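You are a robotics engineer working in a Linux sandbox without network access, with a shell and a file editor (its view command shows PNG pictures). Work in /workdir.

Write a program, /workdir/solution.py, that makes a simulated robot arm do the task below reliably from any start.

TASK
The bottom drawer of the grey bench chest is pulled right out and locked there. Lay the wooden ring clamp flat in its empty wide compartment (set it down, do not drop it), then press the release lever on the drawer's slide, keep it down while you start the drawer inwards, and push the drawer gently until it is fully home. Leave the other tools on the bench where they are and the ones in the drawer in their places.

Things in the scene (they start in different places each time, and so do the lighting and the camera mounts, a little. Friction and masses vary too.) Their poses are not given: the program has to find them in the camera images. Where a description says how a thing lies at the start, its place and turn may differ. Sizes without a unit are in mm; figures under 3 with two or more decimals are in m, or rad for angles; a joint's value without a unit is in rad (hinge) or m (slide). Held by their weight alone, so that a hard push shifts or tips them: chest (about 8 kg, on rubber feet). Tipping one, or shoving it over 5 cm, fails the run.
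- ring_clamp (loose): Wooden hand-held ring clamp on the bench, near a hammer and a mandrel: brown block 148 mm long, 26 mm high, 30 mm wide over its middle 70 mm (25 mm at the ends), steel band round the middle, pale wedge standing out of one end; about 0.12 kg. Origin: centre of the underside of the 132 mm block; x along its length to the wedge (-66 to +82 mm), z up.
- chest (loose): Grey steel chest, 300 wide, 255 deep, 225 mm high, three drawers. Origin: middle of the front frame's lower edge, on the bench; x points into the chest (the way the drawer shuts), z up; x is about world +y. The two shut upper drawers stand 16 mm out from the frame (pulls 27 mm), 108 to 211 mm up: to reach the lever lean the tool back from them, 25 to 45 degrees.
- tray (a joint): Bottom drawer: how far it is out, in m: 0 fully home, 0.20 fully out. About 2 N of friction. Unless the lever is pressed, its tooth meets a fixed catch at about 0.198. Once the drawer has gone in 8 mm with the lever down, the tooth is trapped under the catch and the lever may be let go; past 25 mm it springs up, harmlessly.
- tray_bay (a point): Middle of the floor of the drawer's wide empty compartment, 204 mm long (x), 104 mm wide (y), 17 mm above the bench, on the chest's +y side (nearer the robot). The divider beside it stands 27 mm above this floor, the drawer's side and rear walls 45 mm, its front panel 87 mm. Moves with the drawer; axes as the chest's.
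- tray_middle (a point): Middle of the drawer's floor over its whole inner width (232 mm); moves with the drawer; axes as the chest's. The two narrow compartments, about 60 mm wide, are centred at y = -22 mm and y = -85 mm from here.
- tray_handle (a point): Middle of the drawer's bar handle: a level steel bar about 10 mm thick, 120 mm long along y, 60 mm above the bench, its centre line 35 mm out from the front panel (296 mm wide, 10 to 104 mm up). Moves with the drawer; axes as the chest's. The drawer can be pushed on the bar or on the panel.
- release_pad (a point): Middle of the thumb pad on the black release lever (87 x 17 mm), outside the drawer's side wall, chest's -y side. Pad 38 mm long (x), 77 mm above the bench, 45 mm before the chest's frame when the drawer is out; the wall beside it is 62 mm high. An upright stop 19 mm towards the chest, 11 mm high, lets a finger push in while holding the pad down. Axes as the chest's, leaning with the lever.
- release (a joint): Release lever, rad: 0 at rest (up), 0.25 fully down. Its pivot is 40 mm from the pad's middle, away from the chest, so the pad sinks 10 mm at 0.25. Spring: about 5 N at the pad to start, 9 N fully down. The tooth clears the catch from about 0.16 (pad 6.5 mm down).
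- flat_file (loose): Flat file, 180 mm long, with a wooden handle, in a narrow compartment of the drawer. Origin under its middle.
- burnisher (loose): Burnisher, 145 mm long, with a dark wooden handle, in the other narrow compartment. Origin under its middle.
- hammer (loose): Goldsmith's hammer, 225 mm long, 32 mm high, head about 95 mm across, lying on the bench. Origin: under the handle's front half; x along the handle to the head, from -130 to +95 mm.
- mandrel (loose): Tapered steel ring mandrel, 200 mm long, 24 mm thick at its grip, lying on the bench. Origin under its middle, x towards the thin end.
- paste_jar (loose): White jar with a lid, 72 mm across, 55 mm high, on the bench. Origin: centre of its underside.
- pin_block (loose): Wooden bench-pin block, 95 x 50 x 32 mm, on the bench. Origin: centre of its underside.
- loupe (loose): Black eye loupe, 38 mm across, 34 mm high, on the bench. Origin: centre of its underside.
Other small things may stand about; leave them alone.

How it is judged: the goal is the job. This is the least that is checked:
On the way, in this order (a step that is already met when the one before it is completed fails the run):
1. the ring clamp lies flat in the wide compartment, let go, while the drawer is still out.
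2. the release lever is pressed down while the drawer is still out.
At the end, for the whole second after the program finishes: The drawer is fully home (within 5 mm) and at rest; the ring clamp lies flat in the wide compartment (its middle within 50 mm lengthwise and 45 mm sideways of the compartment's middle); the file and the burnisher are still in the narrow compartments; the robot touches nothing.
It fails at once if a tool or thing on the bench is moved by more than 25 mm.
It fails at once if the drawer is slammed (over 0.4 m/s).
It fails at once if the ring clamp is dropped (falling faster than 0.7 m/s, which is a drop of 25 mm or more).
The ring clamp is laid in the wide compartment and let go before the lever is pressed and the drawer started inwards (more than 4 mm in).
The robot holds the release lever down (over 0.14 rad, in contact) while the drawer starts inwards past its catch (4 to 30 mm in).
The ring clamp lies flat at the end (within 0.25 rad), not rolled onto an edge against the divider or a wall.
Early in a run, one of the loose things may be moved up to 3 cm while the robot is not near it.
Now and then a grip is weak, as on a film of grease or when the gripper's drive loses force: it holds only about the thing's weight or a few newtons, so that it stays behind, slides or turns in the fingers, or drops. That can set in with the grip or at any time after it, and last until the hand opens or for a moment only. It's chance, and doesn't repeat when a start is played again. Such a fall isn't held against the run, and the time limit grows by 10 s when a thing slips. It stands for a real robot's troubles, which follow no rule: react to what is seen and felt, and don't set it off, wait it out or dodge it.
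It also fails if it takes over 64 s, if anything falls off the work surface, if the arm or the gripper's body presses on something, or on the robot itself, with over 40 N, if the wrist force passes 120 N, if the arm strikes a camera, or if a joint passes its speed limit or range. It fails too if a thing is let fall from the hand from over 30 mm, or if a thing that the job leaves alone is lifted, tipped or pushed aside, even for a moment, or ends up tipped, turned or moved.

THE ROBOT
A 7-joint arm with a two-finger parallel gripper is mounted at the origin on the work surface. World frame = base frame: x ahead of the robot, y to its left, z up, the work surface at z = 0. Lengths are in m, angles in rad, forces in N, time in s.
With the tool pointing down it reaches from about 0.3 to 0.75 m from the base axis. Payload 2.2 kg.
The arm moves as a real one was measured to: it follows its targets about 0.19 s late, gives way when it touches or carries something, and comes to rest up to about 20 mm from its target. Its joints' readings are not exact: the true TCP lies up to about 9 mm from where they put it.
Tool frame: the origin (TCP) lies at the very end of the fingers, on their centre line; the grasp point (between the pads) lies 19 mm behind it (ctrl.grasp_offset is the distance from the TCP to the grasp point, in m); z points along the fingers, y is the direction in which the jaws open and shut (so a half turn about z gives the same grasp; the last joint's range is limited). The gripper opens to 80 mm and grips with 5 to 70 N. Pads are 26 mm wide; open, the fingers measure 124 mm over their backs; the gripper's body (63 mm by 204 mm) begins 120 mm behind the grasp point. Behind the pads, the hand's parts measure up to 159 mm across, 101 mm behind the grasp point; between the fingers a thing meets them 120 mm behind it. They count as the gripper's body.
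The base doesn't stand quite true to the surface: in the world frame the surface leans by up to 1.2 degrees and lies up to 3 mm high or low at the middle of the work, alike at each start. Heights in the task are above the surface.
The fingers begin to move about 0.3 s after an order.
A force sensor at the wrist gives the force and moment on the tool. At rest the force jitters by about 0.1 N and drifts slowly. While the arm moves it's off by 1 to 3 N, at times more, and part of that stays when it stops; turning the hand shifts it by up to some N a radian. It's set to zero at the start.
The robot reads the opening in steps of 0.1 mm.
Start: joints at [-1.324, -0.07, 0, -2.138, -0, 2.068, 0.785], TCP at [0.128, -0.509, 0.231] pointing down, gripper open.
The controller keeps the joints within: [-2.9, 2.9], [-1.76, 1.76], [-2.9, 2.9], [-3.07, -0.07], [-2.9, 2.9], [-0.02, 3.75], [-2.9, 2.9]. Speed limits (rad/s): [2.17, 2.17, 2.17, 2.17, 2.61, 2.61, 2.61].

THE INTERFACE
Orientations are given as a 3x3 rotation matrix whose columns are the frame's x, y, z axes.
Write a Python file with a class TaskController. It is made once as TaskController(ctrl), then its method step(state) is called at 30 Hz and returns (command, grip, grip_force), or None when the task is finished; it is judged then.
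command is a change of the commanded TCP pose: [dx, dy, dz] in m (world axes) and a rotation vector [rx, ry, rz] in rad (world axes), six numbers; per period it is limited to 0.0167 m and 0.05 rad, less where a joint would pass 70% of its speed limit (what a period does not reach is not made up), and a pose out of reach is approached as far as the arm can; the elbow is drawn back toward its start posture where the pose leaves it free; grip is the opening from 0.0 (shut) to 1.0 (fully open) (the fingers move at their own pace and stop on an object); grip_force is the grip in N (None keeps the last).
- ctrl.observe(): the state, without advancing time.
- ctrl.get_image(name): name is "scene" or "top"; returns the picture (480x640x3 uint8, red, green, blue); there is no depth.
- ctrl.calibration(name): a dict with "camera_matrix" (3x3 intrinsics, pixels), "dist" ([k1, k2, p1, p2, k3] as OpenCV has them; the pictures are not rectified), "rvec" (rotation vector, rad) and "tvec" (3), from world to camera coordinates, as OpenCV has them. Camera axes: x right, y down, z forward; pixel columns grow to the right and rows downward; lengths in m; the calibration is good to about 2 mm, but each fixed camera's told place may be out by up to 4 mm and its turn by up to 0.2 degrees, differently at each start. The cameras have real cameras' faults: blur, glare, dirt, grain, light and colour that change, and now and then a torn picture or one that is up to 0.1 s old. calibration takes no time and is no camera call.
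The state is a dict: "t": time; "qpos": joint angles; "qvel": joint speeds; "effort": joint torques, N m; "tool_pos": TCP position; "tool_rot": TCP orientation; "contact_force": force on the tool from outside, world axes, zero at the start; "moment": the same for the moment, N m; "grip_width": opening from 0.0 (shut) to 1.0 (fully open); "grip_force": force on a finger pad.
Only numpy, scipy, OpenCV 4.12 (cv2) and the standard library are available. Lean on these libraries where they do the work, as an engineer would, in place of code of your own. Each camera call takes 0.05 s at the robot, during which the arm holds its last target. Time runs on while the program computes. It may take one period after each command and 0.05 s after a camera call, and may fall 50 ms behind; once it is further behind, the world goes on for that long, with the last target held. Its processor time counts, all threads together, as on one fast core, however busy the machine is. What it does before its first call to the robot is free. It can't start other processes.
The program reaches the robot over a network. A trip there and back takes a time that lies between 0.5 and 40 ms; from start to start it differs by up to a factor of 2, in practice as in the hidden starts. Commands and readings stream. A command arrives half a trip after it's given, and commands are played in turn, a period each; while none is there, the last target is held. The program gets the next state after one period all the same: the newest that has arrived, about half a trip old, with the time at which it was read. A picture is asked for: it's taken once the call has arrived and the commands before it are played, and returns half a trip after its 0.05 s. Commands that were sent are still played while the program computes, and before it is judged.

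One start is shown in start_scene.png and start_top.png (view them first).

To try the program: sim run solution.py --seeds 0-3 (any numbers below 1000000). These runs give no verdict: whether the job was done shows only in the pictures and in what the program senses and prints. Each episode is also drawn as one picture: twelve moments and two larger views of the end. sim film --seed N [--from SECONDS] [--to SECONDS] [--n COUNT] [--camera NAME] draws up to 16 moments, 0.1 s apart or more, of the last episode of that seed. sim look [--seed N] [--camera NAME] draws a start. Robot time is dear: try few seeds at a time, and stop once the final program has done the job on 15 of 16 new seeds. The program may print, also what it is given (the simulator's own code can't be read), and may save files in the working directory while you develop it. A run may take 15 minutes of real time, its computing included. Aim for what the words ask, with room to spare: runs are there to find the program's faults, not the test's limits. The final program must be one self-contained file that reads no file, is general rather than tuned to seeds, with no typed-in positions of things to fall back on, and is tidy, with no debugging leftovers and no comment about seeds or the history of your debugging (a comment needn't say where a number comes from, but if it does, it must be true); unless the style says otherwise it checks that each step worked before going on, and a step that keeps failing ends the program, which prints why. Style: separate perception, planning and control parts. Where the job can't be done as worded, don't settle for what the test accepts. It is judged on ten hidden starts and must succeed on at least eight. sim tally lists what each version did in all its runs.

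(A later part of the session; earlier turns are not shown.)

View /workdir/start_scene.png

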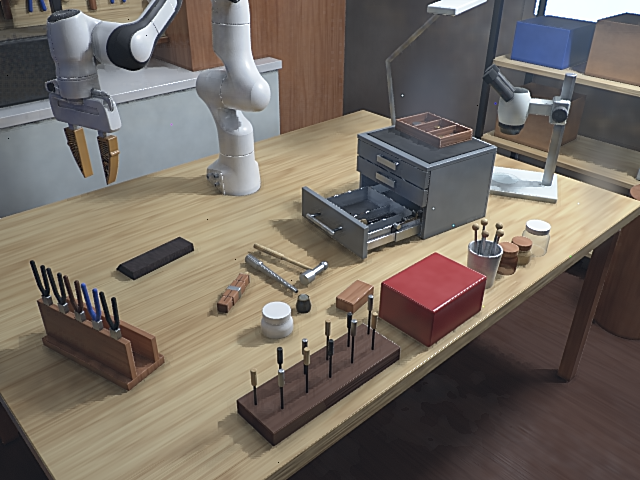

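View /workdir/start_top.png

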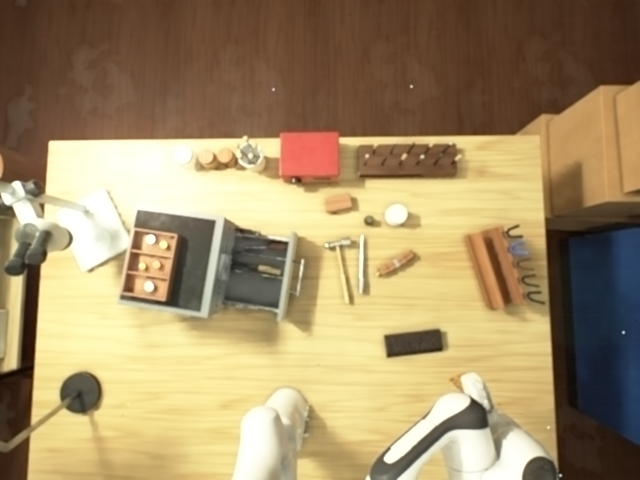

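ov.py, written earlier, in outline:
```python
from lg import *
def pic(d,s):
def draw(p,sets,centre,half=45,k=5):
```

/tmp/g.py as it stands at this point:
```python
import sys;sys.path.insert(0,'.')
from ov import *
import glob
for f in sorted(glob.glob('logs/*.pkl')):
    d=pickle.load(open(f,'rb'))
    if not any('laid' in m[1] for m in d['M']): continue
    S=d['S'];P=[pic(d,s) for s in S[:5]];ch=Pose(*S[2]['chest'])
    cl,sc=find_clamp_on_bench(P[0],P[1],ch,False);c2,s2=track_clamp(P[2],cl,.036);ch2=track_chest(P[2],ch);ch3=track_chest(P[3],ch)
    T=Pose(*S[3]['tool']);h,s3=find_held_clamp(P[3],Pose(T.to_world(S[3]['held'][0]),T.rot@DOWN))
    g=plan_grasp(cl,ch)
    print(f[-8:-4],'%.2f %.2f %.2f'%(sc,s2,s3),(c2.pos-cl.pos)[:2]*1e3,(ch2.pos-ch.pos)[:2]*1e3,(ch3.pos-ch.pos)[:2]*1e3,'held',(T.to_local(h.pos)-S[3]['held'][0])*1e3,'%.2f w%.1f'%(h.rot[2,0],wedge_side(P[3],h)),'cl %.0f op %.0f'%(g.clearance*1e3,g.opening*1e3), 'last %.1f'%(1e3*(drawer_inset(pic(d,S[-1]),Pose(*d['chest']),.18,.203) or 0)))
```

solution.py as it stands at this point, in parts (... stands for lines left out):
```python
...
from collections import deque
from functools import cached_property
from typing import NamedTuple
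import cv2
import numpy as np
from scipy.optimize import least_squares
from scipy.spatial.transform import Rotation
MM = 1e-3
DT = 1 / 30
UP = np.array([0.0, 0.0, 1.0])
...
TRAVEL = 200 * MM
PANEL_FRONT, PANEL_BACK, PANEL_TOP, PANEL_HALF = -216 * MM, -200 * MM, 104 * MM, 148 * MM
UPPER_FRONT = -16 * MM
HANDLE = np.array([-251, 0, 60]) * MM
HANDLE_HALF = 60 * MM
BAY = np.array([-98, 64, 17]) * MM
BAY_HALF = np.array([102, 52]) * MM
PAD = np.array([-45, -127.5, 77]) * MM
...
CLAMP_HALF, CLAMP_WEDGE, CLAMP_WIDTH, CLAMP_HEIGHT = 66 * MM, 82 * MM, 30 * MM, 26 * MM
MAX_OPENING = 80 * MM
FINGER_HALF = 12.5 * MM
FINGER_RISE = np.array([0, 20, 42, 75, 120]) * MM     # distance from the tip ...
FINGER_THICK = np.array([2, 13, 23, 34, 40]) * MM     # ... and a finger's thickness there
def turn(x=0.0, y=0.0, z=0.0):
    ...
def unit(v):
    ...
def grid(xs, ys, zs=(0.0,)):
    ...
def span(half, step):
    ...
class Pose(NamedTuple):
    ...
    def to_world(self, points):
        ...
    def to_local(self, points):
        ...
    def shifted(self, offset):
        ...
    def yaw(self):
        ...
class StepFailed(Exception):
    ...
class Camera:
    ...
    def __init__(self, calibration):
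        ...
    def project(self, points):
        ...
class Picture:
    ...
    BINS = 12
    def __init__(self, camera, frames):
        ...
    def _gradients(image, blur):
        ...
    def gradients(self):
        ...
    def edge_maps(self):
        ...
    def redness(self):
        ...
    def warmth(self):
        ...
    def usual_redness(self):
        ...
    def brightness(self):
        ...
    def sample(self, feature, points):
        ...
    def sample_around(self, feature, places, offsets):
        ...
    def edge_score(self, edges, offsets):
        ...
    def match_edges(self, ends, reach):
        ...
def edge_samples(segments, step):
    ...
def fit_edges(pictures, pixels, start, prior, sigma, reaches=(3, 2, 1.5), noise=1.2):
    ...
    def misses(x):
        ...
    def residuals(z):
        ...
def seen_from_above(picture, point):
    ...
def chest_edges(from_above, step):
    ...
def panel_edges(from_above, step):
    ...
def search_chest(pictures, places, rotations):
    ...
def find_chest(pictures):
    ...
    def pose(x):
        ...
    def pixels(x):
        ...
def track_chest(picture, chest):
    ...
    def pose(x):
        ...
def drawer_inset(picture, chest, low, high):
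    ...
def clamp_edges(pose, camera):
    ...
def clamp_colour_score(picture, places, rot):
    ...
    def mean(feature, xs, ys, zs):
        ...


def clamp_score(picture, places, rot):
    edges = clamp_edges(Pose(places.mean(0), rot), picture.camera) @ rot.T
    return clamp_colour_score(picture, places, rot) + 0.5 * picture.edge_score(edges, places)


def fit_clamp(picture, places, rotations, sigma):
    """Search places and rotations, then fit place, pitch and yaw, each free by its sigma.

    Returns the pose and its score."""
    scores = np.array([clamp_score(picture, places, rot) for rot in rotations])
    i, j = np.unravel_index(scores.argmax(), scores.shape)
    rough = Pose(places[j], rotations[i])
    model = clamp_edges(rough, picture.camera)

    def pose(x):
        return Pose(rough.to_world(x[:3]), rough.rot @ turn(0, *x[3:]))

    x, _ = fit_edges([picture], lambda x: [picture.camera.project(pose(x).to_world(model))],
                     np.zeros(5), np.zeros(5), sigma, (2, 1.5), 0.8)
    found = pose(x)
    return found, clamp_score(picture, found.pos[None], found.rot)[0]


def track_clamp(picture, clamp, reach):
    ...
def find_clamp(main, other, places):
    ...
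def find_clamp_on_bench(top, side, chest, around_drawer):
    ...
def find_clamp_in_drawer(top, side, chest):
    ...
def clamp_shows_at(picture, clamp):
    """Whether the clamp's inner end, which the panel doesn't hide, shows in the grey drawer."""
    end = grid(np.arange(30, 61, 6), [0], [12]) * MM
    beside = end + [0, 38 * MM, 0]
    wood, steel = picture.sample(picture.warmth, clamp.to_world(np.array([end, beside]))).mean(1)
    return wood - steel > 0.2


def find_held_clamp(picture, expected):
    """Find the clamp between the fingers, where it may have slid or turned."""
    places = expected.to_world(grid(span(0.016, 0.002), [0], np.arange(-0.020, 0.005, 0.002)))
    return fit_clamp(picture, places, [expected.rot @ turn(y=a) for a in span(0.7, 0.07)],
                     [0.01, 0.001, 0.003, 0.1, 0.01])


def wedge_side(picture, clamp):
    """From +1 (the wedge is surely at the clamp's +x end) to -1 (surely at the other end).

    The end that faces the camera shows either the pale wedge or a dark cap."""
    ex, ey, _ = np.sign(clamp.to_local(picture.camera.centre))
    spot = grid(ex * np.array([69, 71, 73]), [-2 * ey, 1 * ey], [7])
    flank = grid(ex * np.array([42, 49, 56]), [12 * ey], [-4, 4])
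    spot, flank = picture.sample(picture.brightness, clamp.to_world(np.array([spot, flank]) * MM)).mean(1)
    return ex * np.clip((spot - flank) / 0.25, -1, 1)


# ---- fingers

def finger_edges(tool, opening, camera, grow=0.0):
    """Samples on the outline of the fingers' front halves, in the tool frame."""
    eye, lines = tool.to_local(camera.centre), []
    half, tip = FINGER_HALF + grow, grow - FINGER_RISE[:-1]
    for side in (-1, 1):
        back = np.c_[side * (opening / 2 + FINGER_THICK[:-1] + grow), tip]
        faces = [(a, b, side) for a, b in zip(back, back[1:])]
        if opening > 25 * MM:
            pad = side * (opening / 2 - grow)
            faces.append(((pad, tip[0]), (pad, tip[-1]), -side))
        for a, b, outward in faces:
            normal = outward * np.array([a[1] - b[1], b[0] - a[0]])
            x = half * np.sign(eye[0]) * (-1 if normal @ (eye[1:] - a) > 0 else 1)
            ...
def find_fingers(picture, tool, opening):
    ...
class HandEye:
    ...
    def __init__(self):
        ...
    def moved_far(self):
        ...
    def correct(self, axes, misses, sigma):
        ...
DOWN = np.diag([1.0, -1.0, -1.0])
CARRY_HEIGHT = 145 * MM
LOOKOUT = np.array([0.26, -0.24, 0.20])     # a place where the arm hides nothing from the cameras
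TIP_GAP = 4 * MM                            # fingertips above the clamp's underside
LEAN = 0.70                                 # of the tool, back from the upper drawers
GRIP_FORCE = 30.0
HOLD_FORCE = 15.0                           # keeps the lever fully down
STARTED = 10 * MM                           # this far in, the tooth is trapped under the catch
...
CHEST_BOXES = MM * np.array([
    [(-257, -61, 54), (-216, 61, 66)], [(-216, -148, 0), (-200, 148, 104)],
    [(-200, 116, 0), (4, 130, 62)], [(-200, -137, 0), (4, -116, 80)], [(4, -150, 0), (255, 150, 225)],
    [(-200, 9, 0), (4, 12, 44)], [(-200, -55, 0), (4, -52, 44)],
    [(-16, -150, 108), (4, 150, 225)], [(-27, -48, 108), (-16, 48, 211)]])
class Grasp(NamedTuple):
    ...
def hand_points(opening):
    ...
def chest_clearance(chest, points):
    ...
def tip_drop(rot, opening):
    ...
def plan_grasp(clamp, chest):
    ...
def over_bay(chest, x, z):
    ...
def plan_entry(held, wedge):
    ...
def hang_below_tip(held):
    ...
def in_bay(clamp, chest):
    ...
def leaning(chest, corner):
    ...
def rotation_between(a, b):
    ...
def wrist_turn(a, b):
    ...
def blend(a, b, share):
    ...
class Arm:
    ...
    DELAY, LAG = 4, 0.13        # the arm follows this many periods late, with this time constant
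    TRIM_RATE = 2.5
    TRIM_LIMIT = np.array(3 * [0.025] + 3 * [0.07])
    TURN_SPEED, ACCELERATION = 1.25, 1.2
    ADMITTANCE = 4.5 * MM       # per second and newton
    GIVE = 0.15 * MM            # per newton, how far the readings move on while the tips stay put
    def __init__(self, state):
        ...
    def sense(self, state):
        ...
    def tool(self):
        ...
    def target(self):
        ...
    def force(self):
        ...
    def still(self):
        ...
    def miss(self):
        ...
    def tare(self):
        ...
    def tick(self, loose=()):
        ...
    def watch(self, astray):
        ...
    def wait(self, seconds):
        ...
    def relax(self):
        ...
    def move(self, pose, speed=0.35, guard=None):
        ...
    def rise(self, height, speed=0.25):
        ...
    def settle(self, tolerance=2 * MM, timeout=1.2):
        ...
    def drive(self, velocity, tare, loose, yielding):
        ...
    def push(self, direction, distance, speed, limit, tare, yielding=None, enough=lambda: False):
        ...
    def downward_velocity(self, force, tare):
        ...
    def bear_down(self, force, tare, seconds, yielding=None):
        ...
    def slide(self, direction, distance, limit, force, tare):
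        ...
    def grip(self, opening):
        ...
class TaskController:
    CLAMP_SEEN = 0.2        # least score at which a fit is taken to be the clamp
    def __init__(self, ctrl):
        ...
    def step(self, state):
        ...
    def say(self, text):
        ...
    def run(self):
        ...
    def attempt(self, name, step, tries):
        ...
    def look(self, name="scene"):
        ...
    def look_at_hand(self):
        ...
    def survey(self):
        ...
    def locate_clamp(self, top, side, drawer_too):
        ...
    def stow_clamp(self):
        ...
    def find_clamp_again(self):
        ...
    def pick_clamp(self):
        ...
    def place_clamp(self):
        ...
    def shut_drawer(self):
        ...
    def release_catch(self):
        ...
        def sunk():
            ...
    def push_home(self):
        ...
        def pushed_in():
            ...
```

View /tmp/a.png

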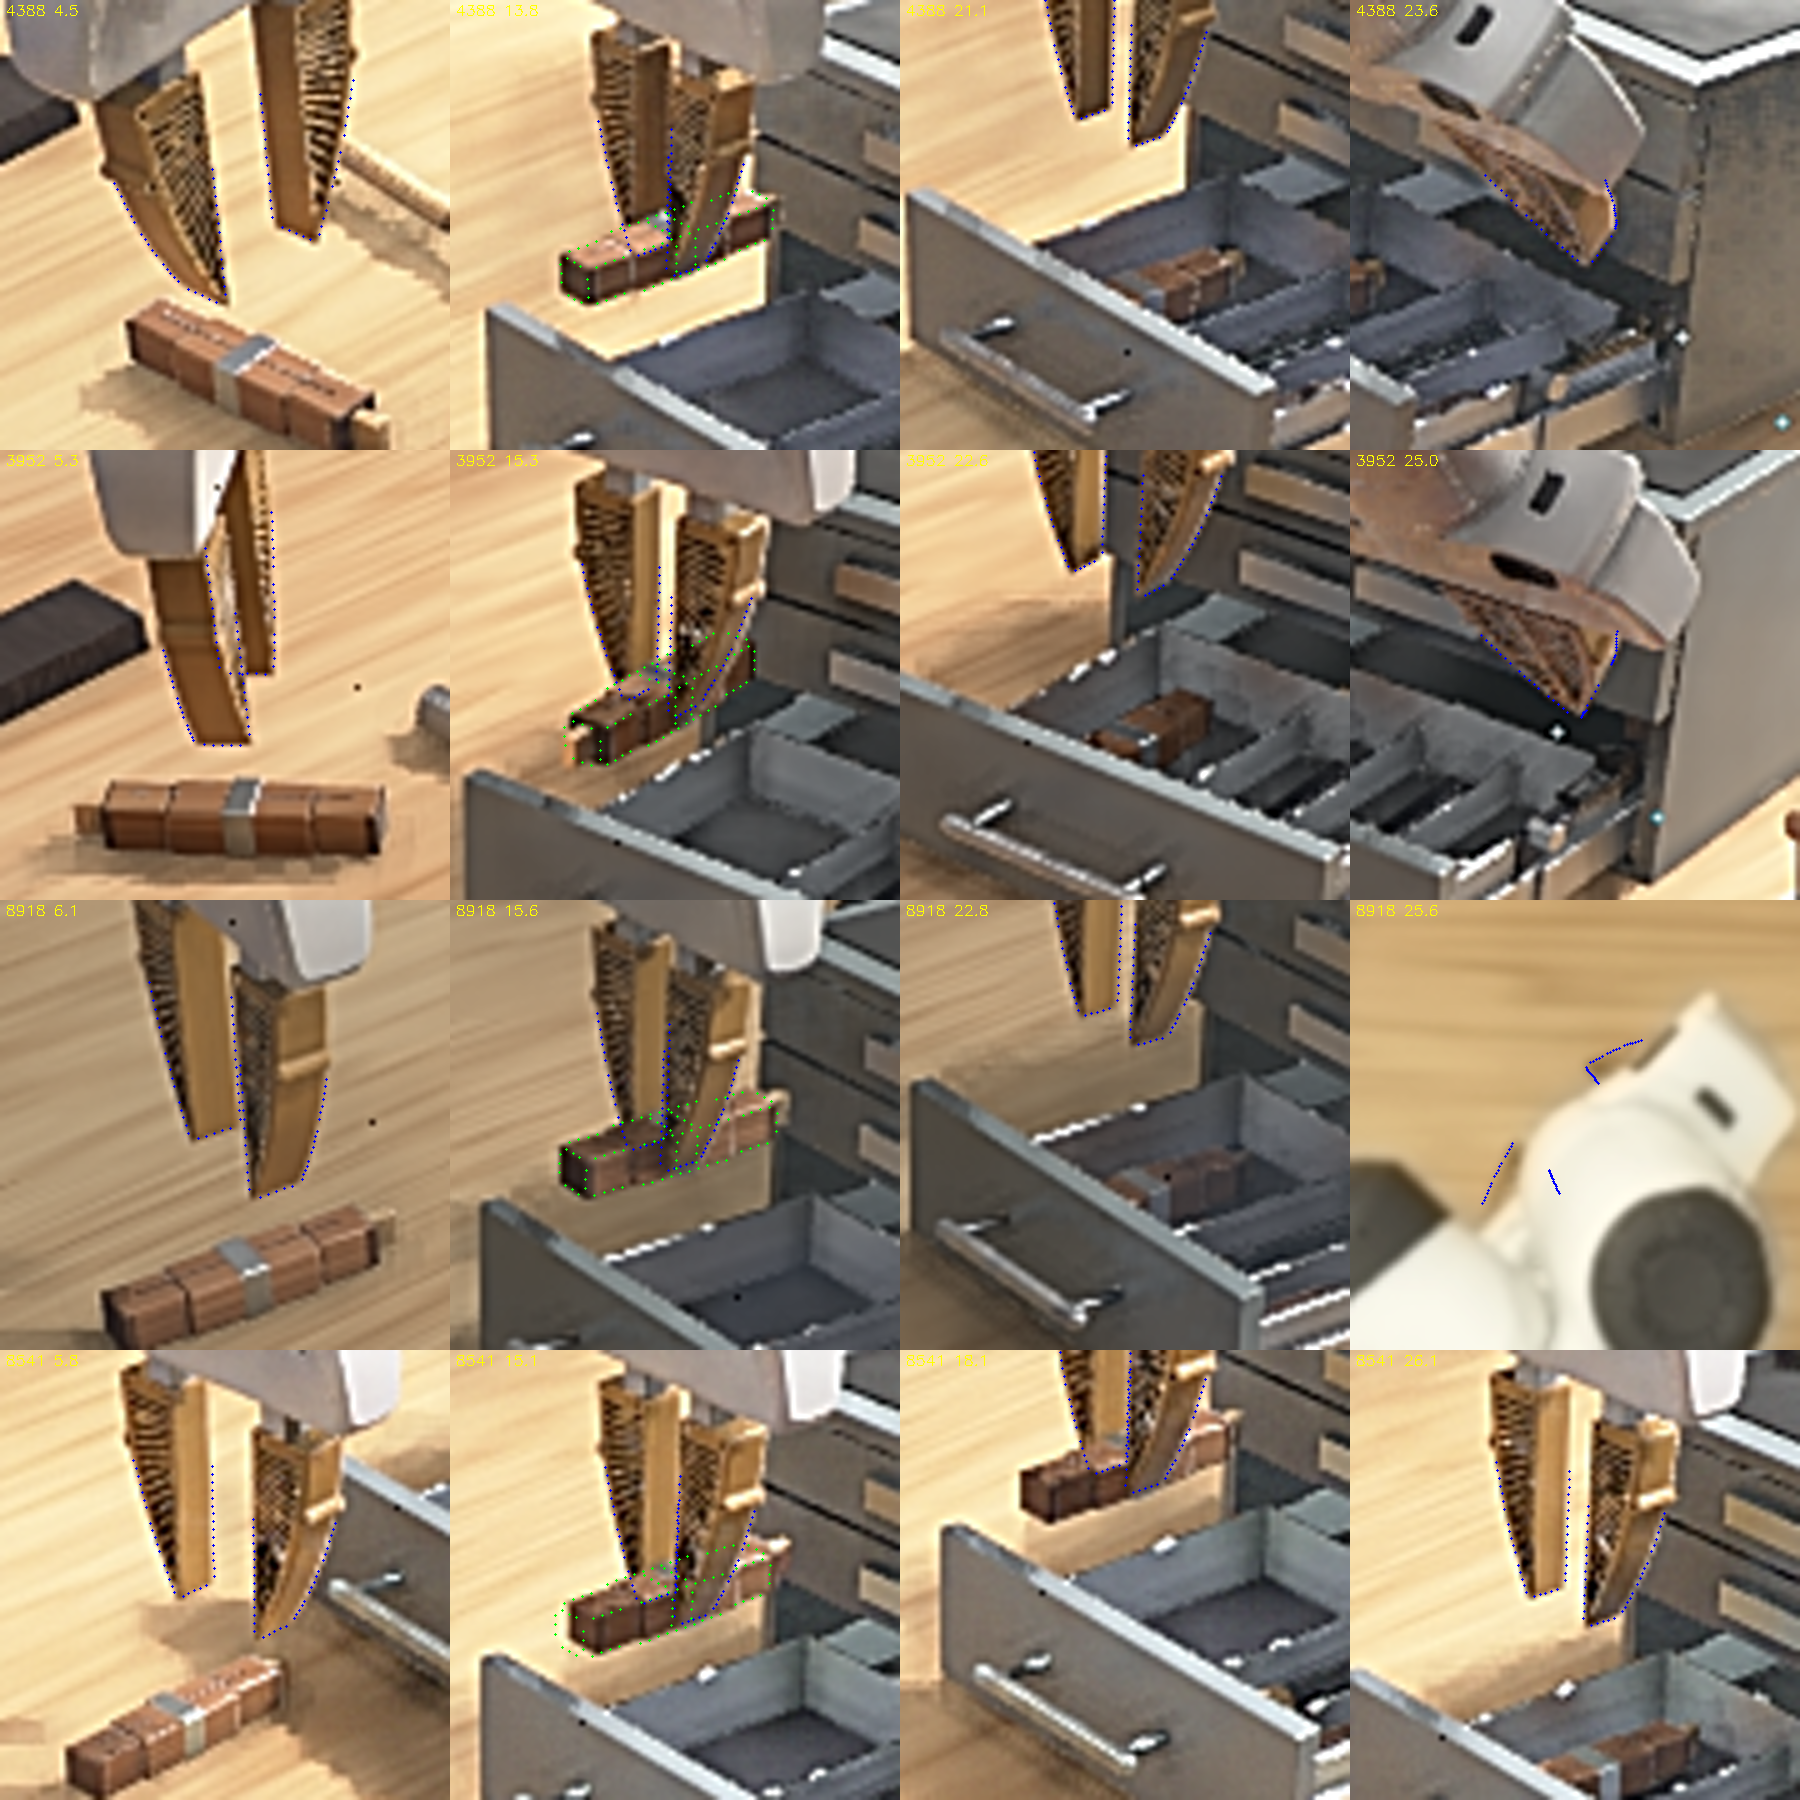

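```bash
cd /workdir; python3 - <<'E'
s=open('solution.py').read()
def rep(a,b):
    global s
    assert s.count(a)==1,(a,s.count(a));s=s.replace(a,b)
a=s.index('def find_held_clamp');b=s.index('# ---- fingers')
s=s[:a]+'''def find_held_clamp(picture, expected):
    """Find the clamp between the fingers, where it may have slid or turned."""
    slides = grid(span(0.014, 0.002), [0], np.arange(-0.020, 0.005, 0.002))
    return fit_clamp(picture, expected.to_world(slides), [expected.rot @ turn(y=a) for a in span(0.7, 0.07)],
                     [0.002, 0.001, 0.002, 0.1, 0.01], penalty=800 * slides[:, 0] ** 2)


def wedge_evidence(picture, clamp):
    """Positive if the wedge is seen at the clamp's +x end, negative if at the other.

    From the side its outline shows; an end that faces the camera shows it or a dark cap."""
    eye = unit(clamp.to_local(picture.camera.centre))
    ex, ey, _ = np.sign(eye)
    spot = grid(ex * np.array([69, 71, 73]), [-2 * ey, 1 * ey], [7])
    flank = grid(ex * np.array([42, 49, 56]), [12 * ey], [-4, 4])
    spot, flank = picture.sample(picture.brightness, clamp.to_world(np.array([spot, flank]) * MM)).mean(1)
    facing = np.clip((abs(eye[0]) - 0.35) / 0.3, 0, 1)
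    outline = 0.0
    for end in (-1, 1):
        corners = np.array([(70 * end, -4 * ey, 9), (82 * end, -4 * ey, 9), (82 * end, 4 * ey * end * ex * -1, 9),
                            (82 * end, 4 * ey * end * ex * -1, -9), (82 * end, 4 * ey, -9), (70 * end, 4 * ey, -9)])
        edges = edge_samples(corners[[(0, 1), (2, 3), (4, 5)],] * MM, 3 * MM)
        outline += end * picture.edge_score(edges @ clamp.rot.T, clamp.pos[None])[0]
    print('   facing %.2f cap %.2f outline %.2f'%(eye[0],ex*(spot-flank),outline),end='') #DBG
    return facing * ex * np.clip((spot - flank) / 0.3, -1, 1) + (1 - facing) * np.clip(outline / 0.15, -1, 1)


'''+s[b:]
rep("def fit_clamp(picture, places, rotations, sigma):","def fit_clamp(picture, places, rotations, sigma, penalty=0.0):")
rep("scores = np.array([clamp_score(picture, places, rot) for rot in rotations])","scores = np.array([clamp_score(picture, places, rot) - penalty for rot in rotations])")
open('solution.py','w').write(s)
E
cat > /tmp/g.py <<'E'
import sys;sys.path.insert(0,'.')
from ov import *
import glob
out=[];seen=set()
for f in sorted(glob.glob('logs/*.pkl'))[::-1]:
    d=pickle.load(open(f,'rb'))
    if not any('laid' in m[1] for m in d['M']): continue
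    key=tuple(d['cal']['top']['tvec'])
    if key in seen: continue
    seen.add(key)
    S=d['S'];P=[pic(d,s) for s in S[:6]];ch=Pose(*S[2]['chest'])
    cl,sc=find_clamp_on_bench(P[0],P[1],ch,False);c2,s2=track_clamp(P[2],cl,.042)
    T=Pose(*S[3]['tool']);r=find_fingers(P[3],T,S[3]['w']);T=T.shifted(.85*r[0][0]*r[1][0]) if r else T
    h,s3=find_held_clamp(P[3],Pose(T.to_world(S[3]['held'][0]),T.rot@DOWN))
    if c2.rot[:,0]@np.array(S[2]['tool'][1])[:,0]<0: c2=Pose(c2.pos,c2.rot@turn(z=np.pi))
    print(f[-8:-4],'%.2f'%s3,(T.to_local(h.pos)-S[3]['held'][0])*1e3,end='');a=wedge_evidence(P[2],c2);b=wedge_evidence(P[3],h)
    k=4 if S[4]['w']>.04 else 5
    laid=Pose(ch.to_world([-.102,.062,.03]),ch.rot)
    def val(p,feat):
        end = grid(np.arange(30, 61, 6), [0], [12]) * MM
        w,st=p.sample(getattr(p,feat),laid.to_world(np.array([end,end+[0,.038,0]]))).mean(1);return w-st
    print('  => %.1f %.1f'%(a,b),'shows %.2f %.2f | empty %.2f %.2f'%(val(P[k],'warmth'),val(P[k],'redness'),val(P[1],'warmth'),val(P[1],'redness')))
    z=draw(P[3],[h.to_world(clamp_edges(h,P[3].camera)[:,0])],T.pos,30,6);cv2.putText(z,f[-8:-4]+' %.1f %.1f'%(a,b),(5,15),0,.5,(0,0,255));out.append(z)
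sheet(out)
E
python3 /tmp/g.py
```

View /tmp/a.png

```text
8918 0.23 [ 1.2  0.4 -0.8]   facing -0.34 cap 0.06 outline 0.10   facing -0.56 cap 0.72 outline 0.32  => 0.7 1.0 shows 0.18 0.10 | empty -0.03 -0.01
6338 0.29 [ 0.6  0.2  0. ]   facing -0.15 cap -1.02 outline 0.16   facing -0.71 cap 0.82 outline 0.08  => 1.0 1.0 shows 0.52 0.15 | empty 0.10 -0.00
8541 0.19 [-2.   0.4  0. ]   facing -0.56 cap 0.43 outline 0.04   facing -0.60 cap -0.02 outline 0.13  => 0.8 0.1 shows 0.47 0.21 | empty 0.02 0.04
8166 0.18 [ 0.7 -0.   0.9]   facing -0.43 cap 0.38 outline -0.00   facing -0.60 cap 0.88 outline -0.00  => 0.3 0.8 shows 0.15 0.11 | empty -0.02 0.01
4388 0.28 [-2.2  0.4  0.5]   facing 0.59 cap 0.77 outline 0.17   facing -0.57 cap 0.26 outline 0.06  => 1.0 0.8 shows 0.49 0.17 | empty 0.06 -0.00
4175 0.27 [-1.1  0.4  1. ]   facing 0.53 cap -0.32 outline -0.08   facing -0.70 cap -0.26 outline 0.03  => -0.8 -0.9 shows 0.57 0.26 | empty 0.04 0.02
3952 0.26 [ 0.6  0.1 -4.5]   facing 0.21 cap 0.97 outline -0.25   facing -0.47 cap -0.29 outline 0.19  => -1.0 0.2 shows 0.48 0.21 | empty 0.01 0.00
3823 0.32 [-2.4 -0.3  1.5]   facing 0.84 cap 1.14 outline 0.16   facing -0.70 cap 0.46 outline -0.07  => 1.0 1.0 shows 0.48 0.17 | empty 0.05 0.01
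5326 0.18 [-1.7  0.3  1. ]   facing -0.73 cap -0.71 outline -0.12   facing -0.62 cap -0.70 outline -0.20  => -1.0 -1.0 shows 0.28 0.14 | empty -0.01 0.00
3297 0.18 [ 0.2  0.1 -0.2]   facing -0.63 cap -0.67 outline -0.11   facing -0.62 cap -0.37 outline -0.06  => -1.0 -0.9 shows 0.34 0.09 | empty 0.04 -0.04
3053 0.34 [-4.  -0.1  3.3]   facing 0.80 cap 0.92 outline 0.14   facing -0.63 cap 0.35 outline 0.01  => 1.0 0.9 shows 0.38 0.12 | empty -0.02 -0.06
2745 0.24 [ 0.9  0.2  0. ]   facing 0.27 cap 0.62 outline 0.03   facing -0.64 cap -1.05 outline -0.24  => 0.2 -1.0 shows 0.28 0.08 | empty 0.01 -0.04
2615 0.33 [-3.2  0.2  2.8]   facing 0.73 cap -0.29 outline -0.10   facing -0.58 cap -1.04 outline -0.22  => -1.0 -1.0 shows 0.45 0.14 | empty 0.01 -0.05
3610 0.21 [-0.7 -0.3  0. ]   facing 0.07 cap 0.58 outline -0.08   facing -0.73 cap -0.20 outline 0.04  => -0.6 -0.7 shows 0.47 0.24 | empty -0.01 0.01
3492 0.20 [ 1.5 -0.1  0.7]   facing -0.56 cap -0.77 outline -0.11   facing -0.58 cap -1.14 outline -0.27  => -0.9 -1.0 shows 0.40 0.05 | empty -0.04 -0.06
3446 0.27 [-0.1  0.6  0.6]   facing 0.48 cap -0.12 outline -0.23   facing -0.61 cap -1.14 outline -0.33  => -0.7 -1.0 shows 0.41 0.19 | empty 0.01 -0.00
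```

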